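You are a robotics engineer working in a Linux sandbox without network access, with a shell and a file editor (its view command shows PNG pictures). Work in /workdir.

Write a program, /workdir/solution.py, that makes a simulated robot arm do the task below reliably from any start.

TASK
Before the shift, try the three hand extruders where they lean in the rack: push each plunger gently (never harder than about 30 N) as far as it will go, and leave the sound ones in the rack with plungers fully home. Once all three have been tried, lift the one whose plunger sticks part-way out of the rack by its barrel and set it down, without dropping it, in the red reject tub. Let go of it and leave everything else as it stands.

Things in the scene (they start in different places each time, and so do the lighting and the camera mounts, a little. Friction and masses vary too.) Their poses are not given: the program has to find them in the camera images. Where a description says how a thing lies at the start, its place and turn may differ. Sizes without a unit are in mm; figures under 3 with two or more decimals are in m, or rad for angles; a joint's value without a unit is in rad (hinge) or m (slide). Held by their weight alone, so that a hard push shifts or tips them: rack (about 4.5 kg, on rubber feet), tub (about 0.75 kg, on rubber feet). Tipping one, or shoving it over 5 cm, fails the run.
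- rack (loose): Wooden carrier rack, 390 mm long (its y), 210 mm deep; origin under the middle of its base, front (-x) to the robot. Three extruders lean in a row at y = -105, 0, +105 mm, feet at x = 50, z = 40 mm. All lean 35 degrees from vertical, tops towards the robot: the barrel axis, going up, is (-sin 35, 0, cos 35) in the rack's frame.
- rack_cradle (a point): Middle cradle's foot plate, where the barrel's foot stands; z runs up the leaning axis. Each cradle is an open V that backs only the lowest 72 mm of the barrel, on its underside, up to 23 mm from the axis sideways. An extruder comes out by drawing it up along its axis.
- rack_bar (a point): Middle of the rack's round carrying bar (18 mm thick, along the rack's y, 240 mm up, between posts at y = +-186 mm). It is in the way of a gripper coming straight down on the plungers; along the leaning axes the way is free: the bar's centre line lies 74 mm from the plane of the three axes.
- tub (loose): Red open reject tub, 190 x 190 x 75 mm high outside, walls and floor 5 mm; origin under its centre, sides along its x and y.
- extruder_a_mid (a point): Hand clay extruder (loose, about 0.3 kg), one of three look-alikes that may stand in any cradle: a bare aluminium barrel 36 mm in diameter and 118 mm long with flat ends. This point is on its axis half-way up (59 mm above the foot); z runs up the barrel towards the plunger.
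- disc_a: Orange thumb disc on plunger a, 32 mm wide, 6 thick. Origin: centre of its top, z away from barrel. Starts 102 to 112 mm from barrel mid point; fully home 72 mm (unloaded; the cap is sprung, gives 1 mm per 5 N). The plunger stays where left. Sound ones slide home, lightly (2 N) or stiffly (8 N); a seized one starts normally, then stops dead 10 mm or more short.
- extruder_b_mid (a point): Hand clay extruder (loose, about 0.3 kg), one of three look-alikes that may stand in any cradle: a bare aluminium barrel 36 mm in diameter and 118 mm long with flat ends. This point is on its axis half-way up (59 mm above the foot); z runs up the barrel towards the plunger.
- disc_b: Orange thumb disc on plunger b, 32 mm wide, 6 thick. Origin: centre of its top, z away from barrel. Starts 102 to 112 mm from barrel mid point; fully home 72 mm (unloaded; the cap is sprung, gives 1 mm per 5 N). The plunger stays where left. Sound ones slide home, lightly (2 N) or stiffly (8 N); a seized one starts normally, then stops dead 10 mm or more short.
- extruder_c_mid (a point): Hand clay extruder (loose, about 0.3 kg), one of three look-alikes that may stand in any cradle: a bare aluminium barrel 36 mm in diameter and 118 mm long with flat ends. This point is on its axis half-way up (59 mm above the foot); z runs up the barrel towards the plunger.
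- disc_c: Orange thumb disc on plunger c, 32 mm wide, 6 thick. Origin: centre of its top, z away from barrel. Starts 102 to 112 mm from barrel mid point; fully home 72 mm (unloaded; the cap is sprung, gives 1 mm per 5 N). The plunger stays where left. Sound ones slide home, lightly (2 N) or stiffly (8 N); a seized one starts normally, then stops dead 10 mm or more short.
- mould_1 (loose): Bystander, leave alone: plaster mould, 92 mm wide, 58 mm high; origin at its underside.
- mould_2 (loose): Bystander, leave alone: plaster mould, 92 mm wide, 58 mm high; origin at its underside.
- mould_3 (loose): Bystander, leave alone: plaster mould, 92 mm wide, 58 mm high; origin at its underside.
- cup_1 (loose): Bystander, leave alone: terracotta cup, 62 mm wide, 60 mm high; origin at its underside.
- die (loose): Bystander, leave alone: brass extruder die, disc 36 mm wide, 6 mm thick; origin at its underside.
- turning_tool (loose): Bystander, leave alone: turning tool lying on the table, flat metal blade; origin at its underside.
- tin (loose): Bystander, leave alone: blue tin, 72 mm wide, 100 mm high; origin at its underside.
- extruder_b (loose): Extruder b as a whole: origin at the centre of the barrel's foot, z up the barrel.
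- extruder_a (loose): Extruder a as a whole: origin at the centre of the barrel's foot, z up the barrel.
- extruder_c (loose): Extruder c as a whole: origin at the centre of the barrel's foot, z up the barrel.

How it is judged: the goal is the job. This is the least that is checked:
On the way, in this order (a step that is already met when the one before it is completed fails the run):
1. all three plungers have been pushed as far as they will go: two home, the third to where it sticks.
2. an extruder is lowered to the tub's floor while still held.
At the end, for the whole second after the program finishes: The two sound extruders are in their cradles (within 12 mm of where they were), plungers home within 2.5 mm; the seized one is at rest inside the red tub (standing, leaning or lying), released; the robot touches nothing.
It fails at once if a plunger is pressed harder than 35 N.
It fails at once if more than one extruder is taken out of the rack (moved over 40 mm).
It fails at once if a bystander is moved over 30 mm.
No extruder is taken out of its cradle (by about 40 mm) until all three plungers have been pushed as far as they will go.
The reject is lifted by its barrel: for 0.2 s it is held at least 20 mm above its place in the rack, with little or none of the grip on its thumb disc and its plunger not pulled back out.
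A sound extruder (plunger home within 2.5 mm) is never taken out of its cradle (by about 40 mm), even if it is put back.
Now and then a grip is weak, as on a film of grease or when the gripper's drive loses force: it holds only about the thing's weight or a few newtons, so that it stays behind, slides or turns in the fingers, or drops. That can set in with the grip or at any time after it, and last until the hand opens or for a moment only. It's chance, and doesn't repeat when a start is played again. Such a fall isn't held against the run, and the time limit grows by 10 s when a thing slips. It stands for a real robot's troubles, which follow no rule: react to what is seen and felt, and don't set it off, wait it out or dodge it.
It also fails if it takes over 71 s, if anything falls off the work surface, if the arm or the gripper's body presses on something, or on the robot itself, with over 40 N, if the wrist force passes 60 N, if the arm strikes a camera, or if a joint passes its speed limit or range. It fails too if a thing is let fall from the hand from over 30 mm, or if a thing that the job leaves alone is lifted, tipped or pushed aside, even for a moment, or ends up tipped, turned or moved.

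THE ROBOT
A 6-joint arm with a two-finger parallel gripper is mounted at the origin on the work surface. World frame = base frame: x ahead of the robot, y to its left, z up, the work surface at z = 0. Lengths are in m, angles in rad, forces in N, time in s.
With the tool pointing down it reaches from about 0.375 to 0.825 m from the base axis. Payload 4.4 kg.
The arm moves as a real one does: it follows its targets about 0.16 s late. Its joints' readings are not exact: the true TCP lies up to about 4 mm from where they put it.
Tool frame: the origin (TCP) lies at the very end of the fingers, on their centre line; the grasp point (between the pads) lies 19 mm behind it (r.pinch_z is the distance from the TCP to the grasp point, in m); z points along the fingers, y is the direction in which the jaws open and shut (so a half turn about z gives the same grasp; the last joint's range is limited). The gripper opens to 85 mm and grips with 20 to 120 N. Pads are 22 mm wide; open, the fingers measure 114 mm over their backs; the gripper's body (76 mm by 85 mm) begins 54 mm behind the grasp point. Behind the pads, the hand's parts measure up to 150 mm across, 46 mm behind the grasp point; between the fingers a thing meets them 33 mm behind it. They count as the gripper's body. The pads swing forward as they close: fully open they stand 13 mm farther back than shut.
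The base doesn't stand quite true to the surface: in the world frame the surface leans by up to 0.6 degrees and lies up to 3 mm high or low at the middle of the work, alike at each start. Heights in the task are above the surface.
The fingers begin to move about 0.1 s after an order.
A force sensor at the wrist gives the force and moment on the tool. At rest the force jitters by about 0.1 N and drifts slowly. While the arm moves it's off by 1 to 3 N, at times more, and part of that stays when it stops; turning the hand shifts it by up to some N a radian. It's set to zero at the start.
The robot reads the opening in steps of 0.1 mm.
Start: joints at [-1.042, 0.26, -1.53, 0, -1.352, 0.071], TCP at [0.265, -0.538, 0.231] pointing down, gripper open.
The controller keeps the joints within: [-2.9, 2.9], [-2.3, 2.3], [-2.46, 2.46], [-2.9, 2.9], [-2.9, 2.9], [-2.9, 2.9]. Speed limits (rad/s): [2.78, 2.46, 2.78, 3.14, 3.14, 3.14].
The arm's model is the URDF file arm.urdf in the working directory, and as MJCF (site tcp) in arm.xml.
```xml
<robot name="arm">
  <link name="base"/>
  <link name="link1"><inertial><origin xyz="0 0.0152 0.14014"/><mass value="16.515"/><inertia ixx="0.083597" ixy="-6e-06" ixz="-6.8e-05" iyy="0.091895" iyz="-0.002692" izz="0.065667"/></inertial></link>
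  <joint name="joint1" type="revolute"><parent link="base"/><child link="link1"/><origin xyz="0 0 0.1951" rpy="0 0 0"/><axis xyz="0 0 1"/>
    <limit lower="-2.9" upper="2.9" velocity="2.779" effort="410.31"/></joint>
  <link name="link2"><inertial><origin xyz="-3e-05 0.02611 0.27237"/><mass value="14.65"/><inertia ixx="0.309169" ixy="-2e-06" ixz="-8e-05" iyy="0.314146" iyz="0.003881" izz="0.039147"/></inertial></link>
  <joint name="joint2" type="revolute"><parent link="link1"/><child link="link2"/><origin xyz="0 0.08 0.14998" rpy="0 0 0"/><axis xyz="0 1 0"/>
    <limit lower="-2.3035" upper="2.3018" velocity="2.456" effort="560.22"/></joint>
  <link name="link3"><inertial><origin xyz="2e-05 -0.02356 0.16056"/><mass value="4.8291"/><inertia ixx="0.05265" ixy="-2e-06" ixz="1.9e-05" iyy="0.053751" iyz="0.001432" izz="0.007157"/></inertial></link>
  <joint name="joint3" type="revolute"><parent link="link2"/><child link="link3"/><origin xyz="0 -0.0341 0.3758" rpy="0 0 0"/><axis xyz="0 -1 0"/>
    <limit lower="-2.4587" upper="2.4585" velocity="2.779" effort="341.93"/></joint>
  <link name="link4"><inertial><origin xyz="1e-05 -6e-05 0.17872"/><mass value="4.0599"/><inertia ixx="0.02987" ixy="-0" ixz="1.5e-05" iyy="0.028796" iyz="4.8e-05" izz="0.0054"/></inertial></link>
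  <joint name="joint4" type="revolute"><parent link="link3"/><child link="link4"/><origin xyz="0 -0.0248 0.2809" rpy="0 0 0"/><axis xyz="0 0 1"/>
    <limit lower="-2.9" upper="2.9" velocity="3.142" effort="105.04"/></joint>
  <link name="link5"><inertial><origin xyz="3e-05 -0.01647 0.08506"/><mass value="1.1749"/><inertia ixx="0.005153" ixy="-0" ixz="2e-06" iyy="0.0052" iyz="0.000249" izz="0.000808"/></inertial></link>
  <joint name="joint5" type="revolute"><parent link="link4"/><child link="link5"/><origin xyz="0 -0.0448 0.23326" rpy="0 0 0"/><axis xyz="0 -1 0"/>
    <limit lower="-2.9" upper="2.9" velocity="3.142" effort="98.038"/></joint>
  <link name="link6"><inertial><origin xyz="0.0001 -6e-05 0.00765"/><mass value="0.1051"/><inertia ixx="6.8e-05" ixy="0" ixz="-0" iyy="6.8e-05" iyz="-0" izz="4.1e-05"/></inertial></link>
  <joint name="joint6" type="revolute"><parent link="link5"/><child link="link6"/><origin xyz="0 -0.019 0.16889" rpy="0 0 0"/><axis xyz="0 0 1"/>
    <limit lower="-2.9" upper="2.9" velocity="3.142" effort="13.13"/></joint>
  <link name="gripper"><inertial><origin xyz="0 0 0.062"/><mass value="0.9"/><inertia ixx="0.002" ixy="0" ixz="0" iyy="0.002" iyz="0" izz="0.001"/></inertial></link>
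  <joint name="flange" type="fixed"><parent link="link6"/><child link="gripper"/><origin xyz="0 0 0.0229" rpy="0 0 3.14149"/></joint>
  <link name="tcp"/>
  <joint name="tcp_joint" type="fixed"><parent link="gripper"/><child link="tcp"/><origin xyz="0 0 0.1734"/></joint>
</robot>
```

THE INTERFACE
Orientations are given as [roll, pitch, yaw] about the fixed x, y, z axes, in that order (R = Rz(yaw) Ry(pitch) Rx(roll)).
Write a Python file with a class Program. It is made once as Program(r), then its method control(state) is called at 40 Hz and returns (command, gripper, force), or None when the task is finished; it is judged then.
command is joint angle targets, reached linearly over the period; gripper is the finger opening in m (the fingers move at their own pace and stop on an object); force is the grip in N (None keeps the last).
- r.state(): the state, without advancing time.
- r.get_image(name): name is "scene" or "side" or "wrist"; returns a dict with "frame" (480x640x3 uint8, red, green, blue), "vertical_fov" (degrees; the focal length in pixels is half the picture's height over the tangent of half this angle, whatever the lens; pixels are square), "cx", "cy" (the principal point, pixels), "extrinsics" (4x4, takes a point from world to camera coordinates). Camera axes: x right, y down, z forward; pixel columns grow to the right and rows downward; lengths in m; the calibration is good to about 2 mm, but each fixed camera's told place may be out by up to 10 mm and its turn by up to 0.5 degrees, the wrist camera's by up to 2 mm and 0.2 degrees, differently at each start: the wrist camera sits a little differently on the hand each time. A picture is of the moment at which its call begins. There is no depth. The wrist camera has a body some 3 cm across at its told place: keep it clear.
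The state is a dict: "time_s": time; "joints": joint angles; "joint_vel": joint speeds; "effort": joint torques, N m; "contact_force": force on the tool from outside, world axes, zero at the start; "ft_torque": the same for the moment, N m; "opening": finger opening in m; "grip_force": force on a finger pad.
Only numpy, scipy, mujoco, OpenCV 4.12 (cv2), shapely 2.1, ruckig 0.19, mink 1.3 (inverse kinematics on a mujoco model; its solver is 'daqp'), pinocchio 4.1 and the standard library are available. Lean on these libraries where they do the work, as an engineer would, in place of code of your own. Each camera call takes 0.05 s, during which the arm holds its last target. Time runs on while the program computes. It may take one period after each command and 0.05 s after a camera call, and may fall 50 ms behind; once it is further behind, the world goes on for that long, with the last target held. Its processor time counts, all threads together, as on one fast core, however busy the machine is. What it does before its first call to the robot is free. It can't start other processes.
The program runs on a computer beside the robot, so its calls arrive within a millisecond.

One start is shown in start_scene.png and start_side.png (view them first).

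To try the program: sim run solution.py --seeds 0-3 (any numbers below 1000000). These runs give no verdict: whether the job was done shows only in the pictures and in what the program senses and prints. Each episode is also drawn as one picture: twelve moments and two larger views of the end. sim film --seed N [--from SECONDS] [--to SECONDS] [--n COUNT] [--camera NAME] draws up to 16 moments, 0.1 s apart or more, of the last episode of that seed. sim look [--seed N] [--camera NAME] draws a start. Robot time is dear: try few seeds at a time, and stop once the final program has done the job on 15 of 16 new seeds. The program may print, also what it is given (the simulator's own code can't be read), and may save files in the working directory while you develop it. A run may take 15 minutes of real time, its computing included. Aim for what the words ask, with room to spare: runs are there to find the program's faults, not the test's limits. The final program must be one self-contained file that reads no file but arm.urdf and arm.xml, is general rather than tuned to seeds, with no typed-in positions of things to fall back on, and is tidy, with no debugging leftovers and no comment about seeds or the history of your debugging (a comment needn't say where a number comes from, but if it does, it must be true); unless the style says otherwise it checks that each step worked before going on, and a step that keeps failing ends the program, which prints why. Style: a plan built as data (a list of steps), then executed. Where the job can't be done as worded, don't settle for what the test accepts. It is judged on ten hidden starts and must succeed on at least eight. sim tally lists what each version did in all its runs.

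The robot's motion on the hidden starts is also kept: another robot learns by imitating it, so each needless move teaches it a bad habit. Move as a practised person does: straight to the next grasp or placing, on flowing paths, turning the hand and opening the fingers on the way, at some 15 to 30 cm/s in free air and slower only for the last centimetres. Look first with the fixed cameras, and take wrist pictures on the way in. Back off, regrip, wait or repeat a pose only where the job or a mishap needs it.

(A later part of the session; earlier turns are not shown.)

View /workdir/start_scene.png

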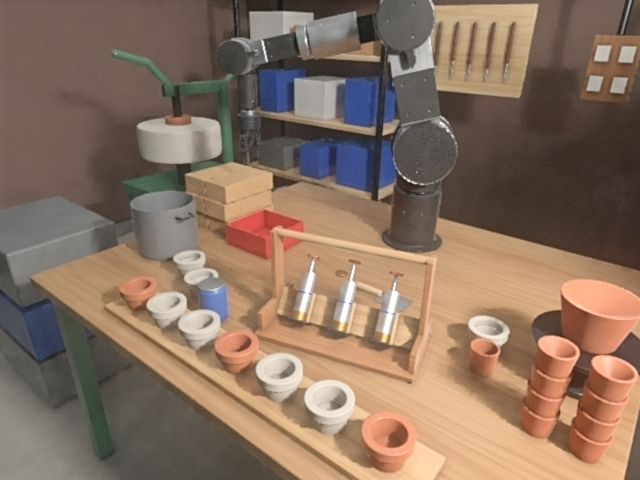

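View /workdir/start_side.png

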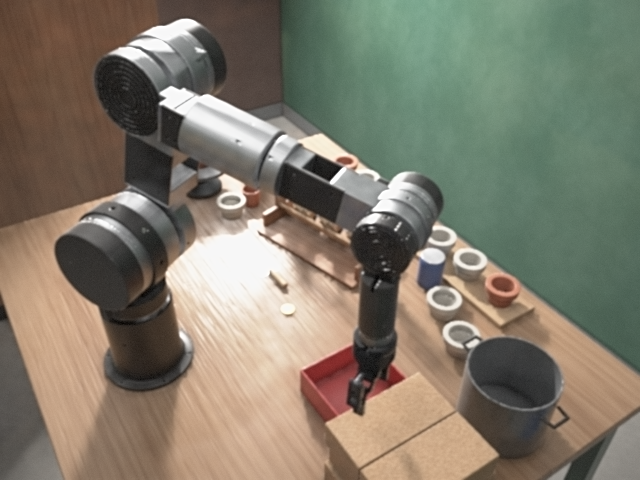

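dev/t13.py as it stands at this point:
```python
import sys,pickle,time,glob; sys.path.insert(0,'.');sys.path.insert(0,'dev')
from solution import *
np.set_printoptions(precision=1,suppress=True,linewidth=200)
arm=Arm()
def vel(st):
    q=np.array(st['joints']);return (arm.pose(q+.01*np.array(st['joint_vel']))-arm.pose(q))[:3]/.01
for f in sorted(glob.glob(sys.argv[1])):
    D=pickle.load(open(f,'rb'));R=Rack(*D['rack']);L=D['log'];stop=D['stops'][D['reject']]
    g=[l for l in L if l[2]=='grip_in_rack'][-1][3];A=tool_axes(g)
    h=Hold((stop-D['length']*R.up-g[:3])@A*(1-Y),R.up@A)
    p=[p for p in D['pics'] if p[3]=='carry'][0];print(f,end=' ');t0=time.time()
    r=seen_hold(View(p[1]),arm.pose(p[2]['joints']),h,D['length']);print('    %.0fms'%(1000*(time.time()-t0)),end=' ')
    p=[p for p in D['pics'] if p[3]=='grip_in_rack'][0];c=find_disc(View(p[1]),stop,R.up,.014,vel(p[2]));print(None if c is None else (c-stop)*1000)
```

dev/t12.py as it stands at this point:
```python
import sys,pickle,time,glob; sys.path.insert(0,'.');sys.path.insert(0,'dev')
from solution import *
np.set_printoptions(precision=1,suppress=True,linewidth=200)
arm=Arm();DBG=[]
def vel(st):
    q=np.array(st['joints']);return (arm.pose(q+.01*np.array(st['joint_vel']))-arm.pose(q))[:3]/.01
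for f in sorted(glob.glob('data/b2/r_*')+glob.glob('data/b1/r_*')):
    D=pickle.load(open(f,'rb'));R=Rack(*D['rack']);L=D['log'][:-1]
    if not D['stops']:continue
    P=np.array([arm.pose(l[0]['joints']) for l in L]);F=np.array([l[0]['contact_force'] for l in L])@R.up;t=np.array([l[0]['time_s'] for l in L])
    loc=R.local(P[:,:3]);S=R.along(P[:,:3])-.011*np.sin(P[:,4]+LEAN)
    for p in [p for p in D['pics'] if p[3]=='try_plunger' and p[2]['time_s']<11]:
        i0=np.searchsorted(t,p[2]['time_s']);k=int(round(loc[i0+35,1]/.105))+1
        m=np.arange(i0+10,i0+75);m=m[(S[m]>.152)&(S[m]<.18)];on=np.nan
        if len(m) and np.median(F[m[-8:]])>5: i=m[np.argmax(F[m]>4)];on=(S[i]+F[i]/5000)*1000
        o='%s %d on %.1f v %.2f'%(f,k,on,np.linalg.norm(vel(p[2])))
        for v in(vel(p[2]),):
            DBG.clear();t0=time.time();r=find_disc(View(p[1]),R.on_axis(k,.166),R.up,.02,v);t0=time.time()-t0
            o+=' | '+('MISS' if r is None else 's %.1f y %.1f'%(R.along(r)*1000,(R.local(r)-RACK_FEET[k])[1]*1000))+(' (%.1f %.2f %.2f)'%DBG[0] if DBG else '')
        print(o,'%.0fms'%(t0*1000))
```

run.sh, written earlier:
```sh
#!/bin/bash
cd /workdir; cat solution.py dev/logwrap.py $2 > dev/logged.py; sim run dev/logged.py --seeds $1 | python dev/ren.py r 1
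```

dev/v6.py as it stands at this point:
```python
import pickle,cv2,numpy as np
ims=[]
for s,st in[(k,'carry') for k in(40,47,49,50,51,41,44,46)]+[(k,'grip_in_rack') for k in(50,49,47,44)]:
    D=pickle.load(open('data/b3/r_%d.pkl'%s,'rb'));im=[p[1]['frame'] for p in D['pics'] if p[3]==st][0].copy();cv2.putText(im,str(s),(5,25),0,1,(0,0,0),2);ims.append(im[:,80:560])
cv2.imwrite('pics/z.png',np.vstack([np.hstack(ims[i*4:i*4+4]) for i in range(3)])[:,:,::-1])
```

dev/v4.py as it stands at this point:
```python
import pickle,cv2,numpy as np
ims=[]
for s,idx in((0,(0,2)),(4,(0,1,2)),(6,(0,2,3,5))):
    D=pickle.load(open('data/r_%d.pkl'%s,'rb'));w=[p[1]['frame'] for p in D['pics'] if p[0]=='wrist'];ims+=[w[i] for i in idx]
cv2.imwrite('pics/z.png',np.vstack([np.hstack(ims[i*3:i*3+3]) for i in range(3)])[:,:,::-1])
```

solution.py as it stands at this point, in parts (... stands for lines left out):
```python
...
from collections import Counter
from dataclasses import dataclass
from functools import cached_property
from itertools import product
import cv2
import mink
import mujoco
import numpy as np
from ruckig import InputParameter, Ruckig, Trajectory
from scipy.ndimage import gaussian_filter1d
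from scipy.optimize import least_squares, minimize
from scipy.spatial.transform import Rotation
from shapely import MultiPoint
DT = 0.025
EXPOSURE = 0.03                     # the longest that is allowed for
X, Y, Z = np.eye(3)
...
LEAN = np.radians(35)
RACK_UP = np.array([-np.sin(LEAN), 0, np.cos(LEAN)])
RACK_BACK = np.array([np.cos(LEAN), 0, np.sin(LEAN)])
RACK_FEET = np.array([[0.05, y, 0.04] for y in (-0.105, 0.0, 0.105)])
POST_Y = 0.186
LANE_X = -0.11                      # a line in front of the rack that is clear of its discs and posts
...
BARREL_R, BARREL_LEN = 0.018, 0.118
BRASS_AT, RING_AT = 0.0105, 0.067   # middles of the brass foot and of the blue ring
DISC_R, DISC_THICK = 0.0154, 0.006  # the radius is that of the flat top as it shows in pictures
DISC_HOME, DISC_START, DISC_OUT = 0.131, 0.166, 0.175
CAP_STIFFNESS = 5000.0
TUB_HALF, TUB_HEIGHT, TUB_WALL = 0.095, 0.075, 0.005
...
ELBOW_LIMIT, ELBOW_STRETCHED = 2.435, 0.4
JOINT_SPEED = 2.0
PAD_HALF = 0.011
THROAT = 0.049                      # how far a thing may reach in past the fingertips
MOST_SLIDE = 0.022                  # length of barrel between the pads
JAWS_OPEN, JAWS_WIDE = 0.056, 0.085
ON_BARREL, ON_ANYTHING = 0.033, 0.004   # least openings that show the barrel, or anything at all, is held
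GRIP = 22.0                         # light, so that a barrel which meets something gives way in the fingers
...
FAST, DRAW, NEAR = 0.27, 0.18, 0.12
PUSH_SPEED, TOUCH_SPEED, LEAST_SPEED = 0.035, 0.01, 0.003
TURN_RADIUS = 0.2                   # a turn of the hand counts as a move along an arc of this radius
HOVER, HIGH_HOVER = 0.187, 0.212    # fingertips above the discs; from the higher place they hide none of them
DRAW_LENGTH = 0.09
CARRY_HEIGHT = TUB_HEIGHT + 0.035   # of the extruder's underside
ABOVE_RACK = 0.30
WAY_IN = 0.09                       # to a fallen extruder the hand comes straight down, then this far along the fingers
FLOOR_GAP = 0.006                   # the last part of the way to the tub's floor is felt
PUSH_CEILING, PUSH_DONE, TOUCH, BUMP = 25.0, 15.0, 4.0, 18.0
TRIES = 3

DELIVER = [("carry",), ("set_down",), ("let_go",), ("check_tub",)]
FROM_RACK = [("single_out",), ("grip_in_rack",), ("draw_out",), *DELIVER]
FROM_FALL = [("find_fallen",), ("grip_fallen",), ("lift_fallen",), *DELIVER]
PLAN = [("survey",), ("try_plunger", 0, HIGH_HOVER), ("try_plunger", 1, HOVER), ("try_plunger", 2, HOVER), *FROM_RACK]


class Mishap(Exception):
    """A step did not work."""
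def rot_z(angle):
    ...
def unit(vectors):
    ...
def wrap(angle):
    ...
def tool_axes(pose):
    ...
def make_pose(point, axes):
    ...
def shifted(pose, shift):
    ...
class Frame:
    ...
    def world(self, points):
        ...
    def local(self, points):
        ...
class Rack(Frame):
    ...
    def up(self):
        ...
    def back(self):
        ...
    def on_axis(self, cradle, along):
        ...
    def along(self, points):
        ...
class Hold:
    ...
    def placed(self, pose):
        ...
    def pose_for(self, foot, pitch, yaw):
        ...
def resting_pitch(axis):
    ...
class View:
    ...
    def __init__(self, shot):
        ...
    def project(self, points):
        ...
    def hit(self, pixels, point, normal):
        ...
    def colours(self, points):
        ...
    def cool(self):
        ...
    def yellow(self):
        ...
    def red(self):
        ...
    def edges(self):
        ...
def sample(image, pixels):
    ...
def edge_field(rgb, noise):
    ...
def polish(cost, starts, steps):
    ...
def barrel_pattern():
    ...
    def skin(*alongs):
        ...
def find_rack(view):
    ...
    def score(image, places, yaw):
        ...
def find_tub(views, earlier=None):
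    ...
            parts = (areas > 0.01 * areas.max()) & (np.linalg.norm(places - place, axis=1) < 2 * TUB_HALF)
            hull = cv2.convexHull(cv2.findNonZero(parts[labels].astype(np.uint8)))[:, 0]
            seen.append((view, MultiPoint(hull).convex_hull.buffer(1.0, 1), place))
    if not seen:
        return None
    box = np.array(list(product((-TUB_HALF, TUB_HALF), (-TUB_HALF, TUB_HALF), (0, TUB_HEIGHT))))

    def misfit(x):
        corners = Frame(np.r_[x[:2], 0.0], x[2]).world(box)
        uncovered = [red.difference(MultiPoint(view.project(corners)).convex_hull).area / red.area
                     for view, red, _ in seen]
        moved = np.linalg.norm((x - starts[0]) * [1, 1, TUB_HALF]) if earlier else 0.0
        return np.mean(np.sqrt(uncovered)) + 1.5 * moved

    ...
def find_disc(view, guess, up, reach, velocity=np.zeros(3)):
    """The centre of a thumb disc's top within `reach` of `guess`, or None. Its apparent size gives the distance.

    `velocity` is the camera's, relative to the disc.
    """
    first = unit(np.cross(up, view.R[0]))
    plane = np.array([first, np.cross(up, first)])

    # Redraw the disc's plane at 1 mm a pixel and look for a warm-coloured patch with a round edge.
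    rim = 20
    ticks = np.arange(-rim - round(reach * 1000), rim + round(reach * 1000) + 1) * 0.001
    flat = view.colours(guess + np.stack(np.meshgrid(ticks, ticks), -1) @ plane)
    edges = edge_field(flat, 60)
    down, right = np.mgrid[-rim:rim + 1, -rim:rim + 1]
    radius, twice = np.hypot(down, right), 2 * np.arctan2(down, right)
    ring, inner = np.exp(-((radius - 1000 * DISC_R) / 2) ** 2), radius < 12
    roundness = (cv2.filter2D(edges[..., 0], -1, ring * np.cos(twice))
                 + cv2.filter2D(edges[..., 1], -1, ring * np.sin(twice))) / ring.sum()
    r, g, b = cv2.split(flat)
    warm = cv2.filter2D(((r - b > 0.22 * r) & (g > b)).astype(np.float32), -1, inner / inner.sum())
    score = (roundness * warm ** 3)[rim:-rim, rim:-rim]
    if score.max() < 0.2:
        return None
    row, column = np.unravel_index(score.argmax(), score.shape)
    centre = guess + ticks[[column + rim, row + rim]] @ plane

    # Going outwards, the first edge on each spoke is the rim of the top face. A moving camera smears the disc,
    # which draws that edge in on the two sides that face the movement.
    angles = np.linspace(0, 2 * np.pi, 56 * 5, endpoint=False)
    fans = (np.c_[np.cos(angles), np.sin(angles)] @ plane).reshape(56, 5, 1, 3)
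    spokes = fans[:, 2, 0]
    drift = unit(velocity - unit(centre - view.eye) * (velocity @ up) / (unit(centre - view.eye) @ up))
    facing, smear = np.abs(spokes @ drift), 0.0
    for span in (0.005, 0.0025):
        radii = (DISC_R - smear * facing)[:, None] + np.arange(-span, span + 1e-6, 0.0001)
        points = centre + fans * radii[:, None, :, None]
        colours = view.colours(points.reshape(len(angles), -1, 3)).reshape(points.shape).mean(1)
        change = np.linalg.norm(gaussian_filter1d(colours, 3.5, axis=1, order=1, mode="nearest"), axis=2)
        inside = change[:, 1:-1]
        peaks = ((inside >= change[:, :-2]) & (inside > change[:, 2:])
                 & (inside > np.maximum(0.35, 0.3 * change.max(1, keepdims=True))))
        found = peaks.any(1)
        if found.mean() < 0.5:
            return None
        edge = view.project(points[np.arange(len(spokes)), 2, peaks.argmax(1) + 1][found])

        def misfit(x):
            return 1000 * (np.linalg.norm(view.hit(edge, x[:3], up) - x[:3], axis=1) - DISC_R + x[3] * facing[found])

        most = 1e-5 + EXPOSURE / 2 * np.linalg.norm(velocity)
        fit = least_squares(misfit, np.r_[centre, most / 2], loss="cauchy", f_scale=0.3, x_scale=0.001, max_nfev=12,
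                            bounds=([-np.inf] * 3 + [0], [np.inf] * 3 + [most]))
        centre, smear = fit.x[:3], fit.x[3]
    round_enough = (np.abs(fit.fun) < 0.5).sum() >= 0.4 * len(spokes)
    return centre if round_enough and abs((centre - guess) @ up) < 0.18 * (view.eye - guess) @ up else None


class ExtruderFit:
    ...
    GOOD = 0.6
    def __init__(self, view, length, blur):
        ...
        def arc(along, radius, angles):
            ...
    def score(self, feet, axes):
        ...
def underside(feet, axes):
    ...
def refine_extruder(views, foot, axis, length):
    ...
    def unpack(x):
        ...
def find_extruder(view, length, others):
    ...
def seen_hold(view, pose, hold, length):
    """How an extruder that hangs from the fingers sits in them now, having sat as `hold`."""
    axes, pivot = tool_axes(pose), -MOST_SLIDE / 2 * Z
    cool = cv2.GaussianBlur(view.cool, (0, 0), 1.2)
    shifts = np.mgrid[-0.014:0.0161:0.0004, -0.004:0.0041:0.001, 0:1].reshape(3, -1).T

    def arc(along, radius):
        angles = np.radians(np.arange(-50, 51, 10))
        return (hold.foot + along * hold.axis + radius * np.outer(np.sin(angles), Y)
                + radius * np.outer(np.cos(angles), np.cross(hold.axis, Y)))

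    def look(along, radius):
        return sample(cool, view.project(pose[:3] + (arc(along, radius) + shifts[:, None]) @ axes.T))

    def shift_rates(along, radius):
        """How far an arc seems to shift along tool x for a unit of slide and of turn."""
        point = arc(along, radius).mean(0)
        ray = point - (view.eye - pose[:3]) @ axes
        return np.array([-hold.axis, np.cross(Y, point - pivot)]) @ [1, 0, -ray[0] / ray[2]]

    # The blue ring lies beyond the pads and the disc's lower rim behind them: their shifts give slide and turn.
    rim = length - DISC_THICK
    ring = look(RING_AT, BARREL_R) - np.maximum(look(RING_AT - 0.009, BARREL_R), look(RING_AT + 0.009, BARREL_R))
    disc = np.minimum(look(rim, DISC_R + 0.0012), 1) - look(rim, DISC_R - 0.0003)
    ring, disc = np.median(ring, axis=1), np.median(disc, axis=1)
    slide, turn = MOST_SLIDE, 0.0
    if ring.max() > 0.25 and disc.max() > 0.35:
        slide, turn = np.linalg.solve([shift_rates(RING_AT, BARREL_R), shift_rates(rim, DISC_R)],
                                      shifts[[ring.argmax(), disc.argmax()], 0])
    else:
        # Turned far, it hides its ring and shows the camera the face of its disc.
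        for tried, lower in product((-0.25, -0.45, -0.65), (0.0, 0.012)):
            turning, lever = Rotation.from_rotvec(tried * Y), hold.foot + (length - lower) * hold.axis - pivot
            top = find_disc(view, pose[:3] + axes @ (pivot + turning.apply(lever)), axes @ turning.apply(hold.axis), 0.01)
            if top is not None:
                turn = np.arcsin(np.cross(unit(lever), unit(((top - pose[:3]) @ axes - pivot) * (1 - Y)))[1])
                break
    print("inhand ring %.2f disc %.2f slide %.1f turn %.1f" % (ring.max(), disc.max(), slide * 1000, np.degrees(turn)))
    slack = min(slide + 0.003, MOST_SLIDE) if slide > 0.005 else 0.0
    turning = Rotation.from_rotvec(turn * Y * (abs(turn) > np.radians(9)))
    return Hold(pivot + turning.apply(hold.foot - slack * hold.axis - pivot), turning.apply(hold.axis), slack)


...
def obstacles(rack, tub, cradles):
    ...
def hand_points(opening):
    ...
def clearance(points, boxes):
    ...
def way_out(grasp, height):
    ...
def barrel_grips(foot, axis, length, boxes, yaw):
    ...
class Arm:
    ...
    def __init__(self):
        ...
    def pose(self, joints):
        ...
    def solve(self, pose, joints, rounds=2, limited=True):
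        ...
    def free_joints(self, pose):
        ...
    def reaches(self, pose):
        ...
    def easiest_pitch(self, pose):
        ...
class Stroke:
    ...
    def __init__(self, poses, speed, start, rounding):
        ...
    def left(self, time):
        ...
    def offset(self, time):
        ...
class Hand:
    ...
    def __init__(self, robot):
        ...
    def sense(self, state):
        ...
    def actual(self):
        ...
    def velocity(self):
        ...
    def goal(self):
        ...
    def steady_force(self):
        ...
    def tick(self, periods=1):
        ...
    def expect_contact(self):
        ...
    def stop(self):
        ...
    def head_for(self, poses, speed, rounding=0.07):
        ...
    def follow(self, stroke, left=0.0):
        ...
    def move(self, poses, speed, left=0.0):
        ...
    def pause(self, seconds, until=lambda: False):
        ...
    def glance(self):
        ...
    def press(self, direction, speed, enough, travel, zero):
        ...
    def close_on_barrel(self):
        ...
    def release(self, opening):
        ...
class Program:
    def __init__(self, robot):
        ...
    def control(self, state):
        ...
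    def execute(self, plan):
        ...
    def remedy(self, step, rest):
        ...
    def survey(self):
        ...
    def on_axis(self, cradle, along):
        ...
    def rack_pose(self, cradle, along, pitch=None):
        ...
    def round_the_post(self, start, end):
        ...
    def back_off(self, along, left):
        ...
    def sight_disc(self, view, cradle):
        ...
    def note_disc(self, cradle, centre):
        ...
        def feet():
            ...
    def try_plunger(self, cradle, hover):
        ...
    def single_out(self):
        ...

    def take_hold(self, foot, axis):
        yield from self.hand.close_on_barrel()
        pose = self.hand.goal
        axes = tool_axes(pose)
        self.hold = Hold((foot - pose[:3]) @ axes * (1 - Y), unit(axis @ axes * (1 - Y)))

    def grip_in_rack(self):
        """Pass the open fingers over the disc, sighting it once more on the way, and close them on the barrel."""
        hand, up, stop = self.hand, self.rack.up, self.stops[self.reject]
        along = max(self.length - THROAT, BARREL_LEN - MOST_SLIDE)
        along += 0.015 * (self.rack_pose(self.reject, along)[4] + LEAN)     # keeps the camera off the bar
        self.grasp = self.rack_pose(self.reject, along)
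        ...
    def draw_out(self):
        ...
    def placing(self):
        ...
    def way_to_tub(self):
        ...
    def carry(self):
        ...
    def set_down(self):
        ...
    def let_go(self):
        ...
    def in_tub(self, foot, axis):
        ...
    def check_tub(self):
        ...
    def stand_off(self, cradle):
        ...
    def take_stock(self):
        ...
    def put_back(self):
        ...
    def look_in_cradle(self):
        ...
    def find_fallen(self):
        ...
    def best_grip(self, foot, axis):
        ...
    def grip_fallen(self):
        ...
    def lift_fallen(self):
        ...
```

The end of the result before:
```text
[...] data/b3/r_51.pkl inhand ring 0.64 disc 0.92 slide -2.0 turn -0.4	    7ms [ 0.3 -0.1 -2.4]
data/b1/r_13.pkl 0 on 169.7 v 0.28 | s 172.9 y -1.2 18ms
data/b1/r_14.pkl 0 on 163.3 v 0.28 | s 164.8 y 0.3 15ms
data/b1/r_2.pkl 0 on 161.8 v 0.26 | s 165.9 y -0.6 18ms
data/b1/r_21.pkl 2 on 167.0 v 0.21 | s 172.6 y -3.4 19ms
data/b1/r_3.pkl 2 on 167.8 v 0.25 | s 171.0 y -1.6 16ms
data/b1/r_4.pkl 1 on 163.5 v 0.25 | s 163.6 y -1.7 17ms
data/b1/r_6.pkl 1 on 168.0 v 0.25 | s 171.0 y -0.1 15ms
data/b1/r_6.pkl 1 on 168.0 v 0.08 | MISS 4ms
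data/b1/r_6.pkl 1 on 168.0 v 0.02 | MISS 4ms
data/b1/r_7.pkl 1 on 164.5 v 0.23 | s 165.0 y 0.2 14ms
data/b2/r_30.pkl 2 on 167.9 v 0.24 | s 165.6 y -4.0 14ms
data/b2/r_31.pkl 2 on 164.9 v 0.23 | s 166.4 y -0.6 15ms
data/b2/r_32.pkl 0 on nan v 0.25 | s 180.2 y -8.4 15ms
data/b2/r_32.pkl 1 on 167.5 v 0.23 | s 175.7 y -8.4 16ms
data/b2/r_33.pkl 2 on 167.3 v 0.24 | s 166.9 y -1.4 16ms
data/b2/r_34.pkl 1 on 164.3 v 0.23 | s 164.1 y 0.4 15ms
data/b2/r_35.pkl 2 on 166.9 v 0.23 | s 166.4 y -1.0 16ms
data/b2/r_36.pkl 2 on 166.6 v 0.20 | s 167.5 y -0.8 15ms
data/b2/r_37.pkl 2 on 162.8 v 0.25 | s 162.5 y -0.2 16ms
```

```bash
cd /workdir; cat > dev/t15.py <<'E'
import sys,pickle,time,glob; sys.path.insert(0,'.');sys.path.insert(0,'dev')
src=open('solution.py').read().replace("        def misfit(x):\n            return 1000","        EDGE.append((edge,change))\n        def misfit(x):\n            return 1000")
EDGE=[];exec(src)
arm=Arm();ims=[]
def vel(st):
    q=np.array(st['joints']);return (arm.pose(q+.01*np.array(st['joint_vel']))-arm.pose(q))[:3]/.01
for s in(50,44,47):
    D=pickle.load(open('data/b3/r_%d.pkl'%s,'rb'));R=Rack(*D['rack']);stop=D['stops'][D['reject']]
    p=[p for p in D['pics'] if p[3]=='grip_in_rack'][0];v=View(p[1]);EDGE.clear();c=find_disc(v,stop,R.up,.014,vel(p[2]))
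    im=cv2.resize(p[1]['frame'],None,fx=4,fy=4,interpolation=cv2.INTER_CUBIC)
    for (e,ch),col in zip(EDGE,((0,0,255),(0,255,0))):
        for u in e: cv2.circle(im,tuple(np.int32((u+.5)*4)),3,col,-1)
    u=np.int32(v.project(c)*4);ims.append(np.vstack([im[u[1]-280:u[1]+280,u[0]-280:u[0]+280],cv2.applyColorMap(cv2.resize(np.uint8(np.clip(EDGE[0][1]*80,0,255)),(560,400),interpolation=0),2)[...,::-1]]))
cv2.imwrite('pics/z.png',np.hstack(ims)[...,::-1])
E
python dev/t15.py
```

View /workdir/pics/z.png

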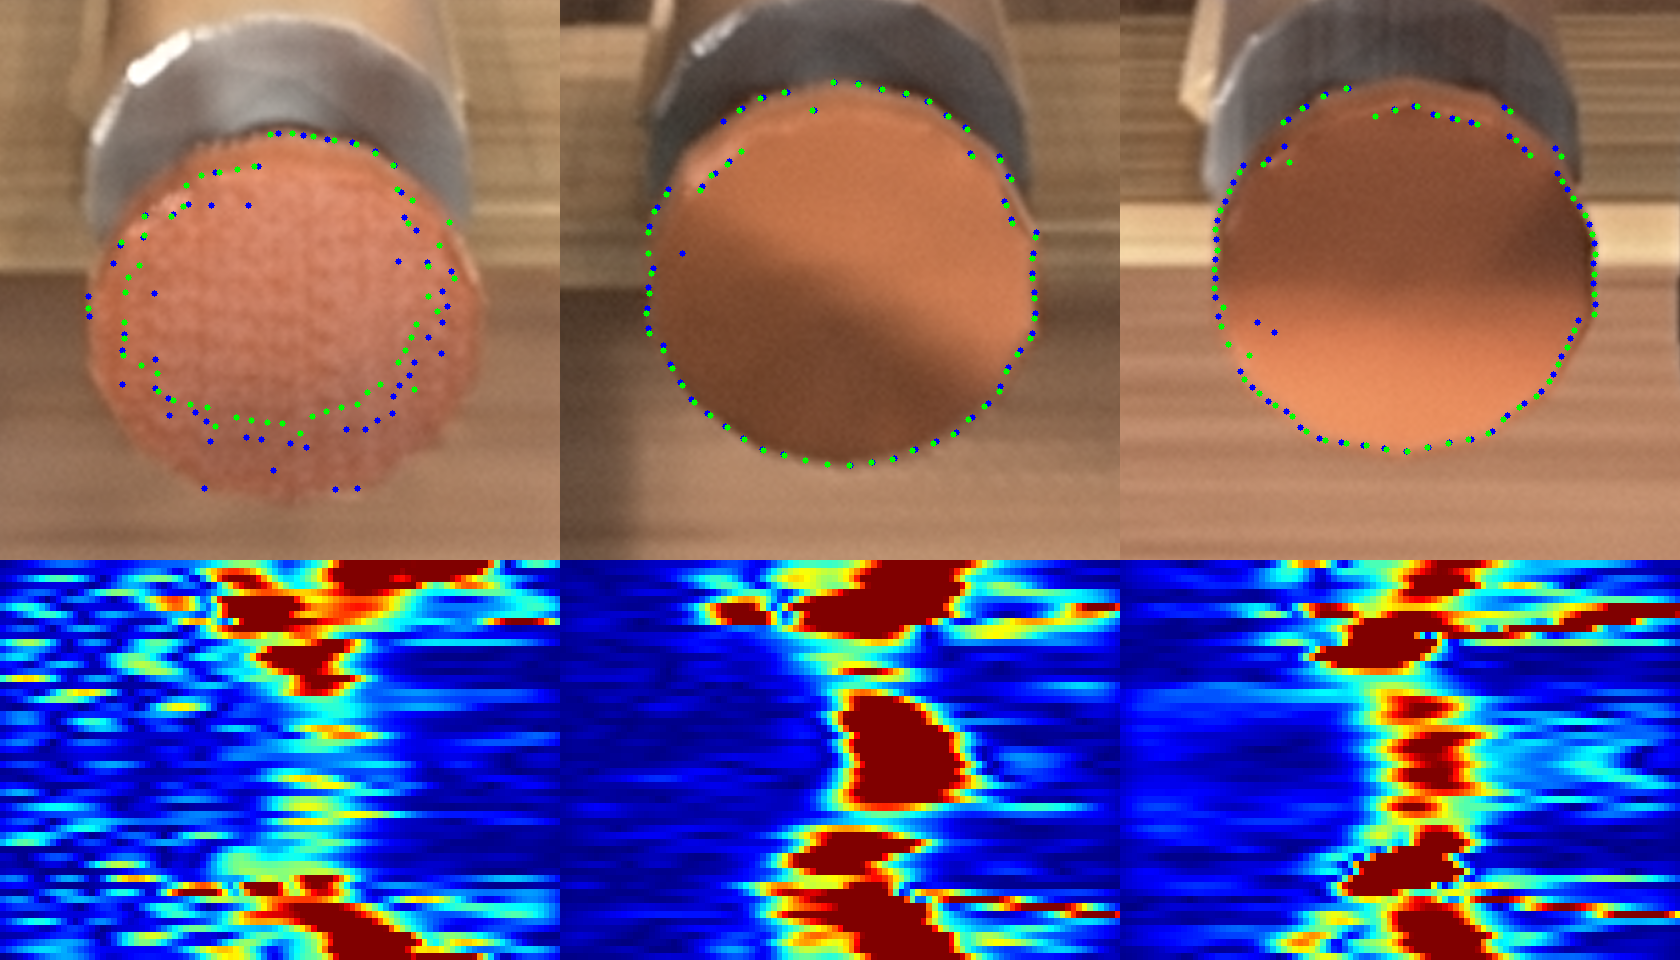

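```bash
cd /workdir; python - <<'E'
s=open('solution.py').read()
def rep(a,b):
    global s
    assert s.count(a)==1,a
    s=s.replace(a,b)
rep('''        peaks = ((inside >= change[:, :-2]) & (inside > change[:, 2:])
                 & (inside > np.maximum(0.35, 0.3 * change.max(1, keepdims=True))))
''','''        noise = noise or 0.35 + 1.5 * np.median(change[:, 3:15])
        peaks = ((inside >= change[:, :-2]) & (inside > change[:, 2:])
                 & (inside > np.maximum(noise, 0.3 * change.max(1, keepdims=True))))
''')
rep("facing, smear = np.abs(spokes @ drift), 0.0","facing, smear, noise = np.abs(spokes @ drift), 0.0, None")
rep("slack = min(slide + 0.003, MOST_SLIDE) if slide > 0.005 else 0.0","slack = min(slide + 0.002, MOST_SLIDE) if slide > 0.006 else 0.0")
open('solution.py','w').write(s)
E
python dev/t13.py 'data/b3/r_*' | paste - - | cut -c1-16,66- ;  python dev/t12.py | grep -E -v "on nan.*\| s 1[67]"
cat > dev/slide.py <<'E'

_P2=Program
class Program(_P2):
    """dev only: loosen the jaws for an instant so that the barrel slides or turns"""
    def hook(s,st,c):
        if s.step=='draw_out' and not hasattr(s,'_t0'):
            g=np.random.default_rng(int(s.tub.origin[0]*1e6));s._t0=st['time_s']+g.uniform(.2,2.2);s._n=int(g.integers(1,4)); print('inject at +%.2f for %d'%(s._t0-st['time_s'],s._n))
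        if hasattr(s,'_t0') and s._t0<st['time_s'] and s._n>0:
            s._n-=1; return c[0],.0365,c[2]
        return c
E
dev/run.sh 60-67 dev/slide.py | grep -v -E "drawn|printed"
```

```text
data/b3/r_40.pkl  12ms [-0.   0.   0.1]
data/b3/r_41.pkl  6ms [-0.3 -0.1  2.7]
data/b3/r_42.pkl  7ms [ 0.  -0.1  0.1]
data/b3/r_43.pkl  7ms [-0.1 -0.   3.1]
data/b3/r_44.pkl  7ms [-0.4  0.1  8.5]
data/b3/r_45.pkl  6ms [ 0.   0.  -0.3]
data/b3/r_46.pkl  7ms [-0.2 -0.   2.3]
data/b3/r_47.pkl  7ms [ 0.5 -0.4 -3.5]
data/b3/r_48.pkl  6ms [ 0.1  0.  -0.1]
data/b3/r_49.pkl   7ms [-0.4  0.   3.2]
data/b3/r_50.pkl   7ms [-3.4  0.9 -4.6]
data/b3/r_51.pkl    7ms [ 0.2 -0.2 -2.4]
data/b1/r_13.pkl 0 on 169.7 v 0.28 | s 172.9 y -1.2 17ms
data/b1/r_14.pkl 0 on 163.3 v 0.28 | s 164.8 y 0.3 15ms
data/b1/r_2.pkl 0 on 161.8 v 0.26 | s 165.9 y -0.6 16ms
data/b1/r_21.pkl 2 on 167.0 v 0.21 | s 172.6 y -3.4 15ms
data/b1/r_3.pkl 2 on 167.8 v 0.25 | s 171.0 y -1.6 14ms
data/b1/r_4.pkl 1 on 163.5 v 0.25 | s 163.6 y -1.7 16ms
data/b1/r_6.pkl 1 on 168.0 v 0.25 | s 171.0 y -0.1 13ms
data/b1/r_6.pkl 1 on 168.0 v 0.08 | MISS 3ms
data/b1/r_6.pkl 1 on 168.0 v 0.02 | MISS 3ms
data/b1/r_7.pkl 1 on 164.5 v 0.23 | s 165.0 y 0.2 13ms
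data/b2/r_30.pkl 2 on 167.9 v 0.24 | s 164.6 y -4.0 12ms
data/b2/r_31.pkl 2 on 164.9 v 0.23 | s 166.4 y -0.6 12ms
data/b2/r_32.pkl 0 on nan v 0.25 | s 180.2 y -8.4 13ms
data/b2/r_32.pkl 1 on 167.5 v 0.23 | s 176.9 y -8.9 13ms
data/b2/r_33.pkl 2 on 167.3 v 0.24 | s 166.8 y -1.4 13ms
data/b2/r_34.pkl 1 on 164.3 v 0.23 | s 164.1 y 0.4 16ms
data/b2/r_35.pkl 2 on 166.9 v 0.23 | s 166.4 y -1.0 14ms
data/b2/r_36.pkl 2 on 166.6 v 0.20 | s 167.5 y -0.8 13ms
data/b2/r_37.pkl 2 on 162.8 v 0.25 | s 162.5 y -0.2 16ms
seed 60: ran (19.67 s, 0.14 s of it while the program computed)
  peaks (forces smoothed over 0.04 s; joint_speed as a share of its limit): {'wrist_N': 21.51, 'joint_speed': 0.36}
    The plungers stop [10.5 -0.4  0.4] mm short of home.
    regrasp look [-1.4 -3.7 -0.6] [-1.  -3.6] 0.12
    inject at +0.33 for 1
    inhand ring 0.69 disc 1.02 slide 1.0 turn 2.8
    floor 5.584005328002981 1.2
    Done: the extruder from cradle 1 is in the tub.
seed 61: ran (23.47 s, 0.12 s of it while the program computed)
  peaks (forces smoothed over 0.04 s; joint_speed as a share of its limit): {'wrist_N': 45.29, 'joint_speed': 0.36}
    The plungers stop [-0.1  0.1 12.8] mm short of home.
    regrasp look [-2.   1.4  1.2] [-2.8  1.3] 0.09
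    inject at +0.63 for 3
    inhand ring 0.74 disc 0.64 slide -7.1 turn -7.6
    16.5 s, set_down: the hand ran into something (32 N)
    17.0 s, take_stock: the hand ran into something (46 N)
    17.5 s, take_stock: the hand ran into something (20 N)
    floor 7.2624425550068175 -6.1
    Done: the extruder from cradle 3 is in the tub.
seed 62: ran (19.39 s, 0.14 s of it while the program computed)
  peaks (forces smoothed over 0.04 s; joint_speed as a share of its limit): {'wrist_N': 22.52, 'joint_speed': 0.43}
    The plungers stop [12.3  0.4 -0.4] mm short of home.
    regrasp look [-3.3  5.1  2.9] [-4.8  5.1] 0.13
    inject at +0.83 for 1
    inhand ring 0.50 disc 0.95 slide -3.0 turn -1.8
    floor 13.87420959437326 0.2
    Done: the extruder from cradle 1 is in the tub.
seed 63: ran (31.02 s, 1.17 s of it while the program computed)
  peaks (forces smoothed over 0.04 s; joint_speed as a share of its limit): {'wrist_N': 41.22, 'joint_speed': 0.43}
    The plungers stop [-0.3  0.3 11.8] mm short of home.
    regrasp look [3.2 0.8 6.4] [0.2 0.7] 0.07
    inject at +1.96 for 3
    16.0 s, carry: the extruder slipped from the fingers
    fallen (array([0.44644735, 0.02261916, 0.01496742]), array([ 0.52957067, -0.84821283,  0.00948218]))
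    two views 1.026044766007252 [0.44652437 0.02222475 0.01546119] [ 0.53271349 -0.84618897  0.01343721]
    grasp [ 0.47961704 -0.0303413   0.00729511  0.         -0.01343761 -1.00893583] 0.056
    floor 16.412020617089297 -3.6
    Done: the extruder from cradle 3 is in the tub.
seed 64: ran (19.93 s, 0.13 s of it while the program computed)
  peaks (forces smoothed over 0.04 s; joint_speed as a share of its limit): {'wrist_N': 21.72, 'joint_speed': 0.38}
    The plungers stop [-0.3 12.1  0.3] mm short of home.
    regrasp look [-0.1 -1.6 -3.7] [ 1.7 -1.4] 0.16
    inject at +0.27 for 1
    inhand ring 0.62 disc 0.73 slide 4.4 turn -0.2
    floor 8.285567969692535 0.5
    Done: the extruder from cradle 2 is in the tub.
seed 65: ran (19.88 s, 0.16 s of it while the program computed)
  peaks (forces smoothed over 0.04 s; joint_speed as a share of its limit): {'wrist_N': 23.31, 'joint_speed': 0.49}
    The plungers stop [ 1.  12.3 -1. ] mm short of home.
    regrasp look [-0.9  1.4  5.6] [-4.9  1.4] 0.11
    inject at +1.42 for 1
    inhand ring 0.90 disc 0.92 slide 3.3 turn 5.5
    floor 10.843909801303639 -1.8
    Done: the extruder from cradle 2 is in the tub.
seed 66: ran (19.29 s, 0.14 s of it while the program computed)
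  peaks (forces smoothed over 0.04 s; joint_speed as a share of its limit): {'wrist_N': 34.13, 'joint_speed': 0.35}
    The plungers stop [-0.   0.  12.6] mm short of home.
    regrasp look [0.5 0.9 3.1] [-1.2  0.8] 0.08
    inject at +0.76 for 2
    inhand ring 0.73 disc 0.68 slide -1.5 turn -3.8
    floor 12.056121196867213 7.6
    Done: the extruder from cradle 3 is in the tub.
seed 67: ran (18.91 s, 0.11 s of it while the program computed)
  peaks (forces smoothed over 0.04 s; joint_speed as a share of its limit): {'wrist_N': 27.72, 'joint_speed': 0.4}
    The plungers stop [ 0.4 11.3 -0.4] mm short of home.
    regrasp look [-2.6  1.7  1.6] [-3.8  1.7] 0.11
    inject at +1.77 for 2
    inhand ring 0.69 disc 0.83 slide 11.2 turn 0.4
    floor 8.282390226260521 -4.9
    Done: the extruder from cradle 2 is in the tub.
8 run
```

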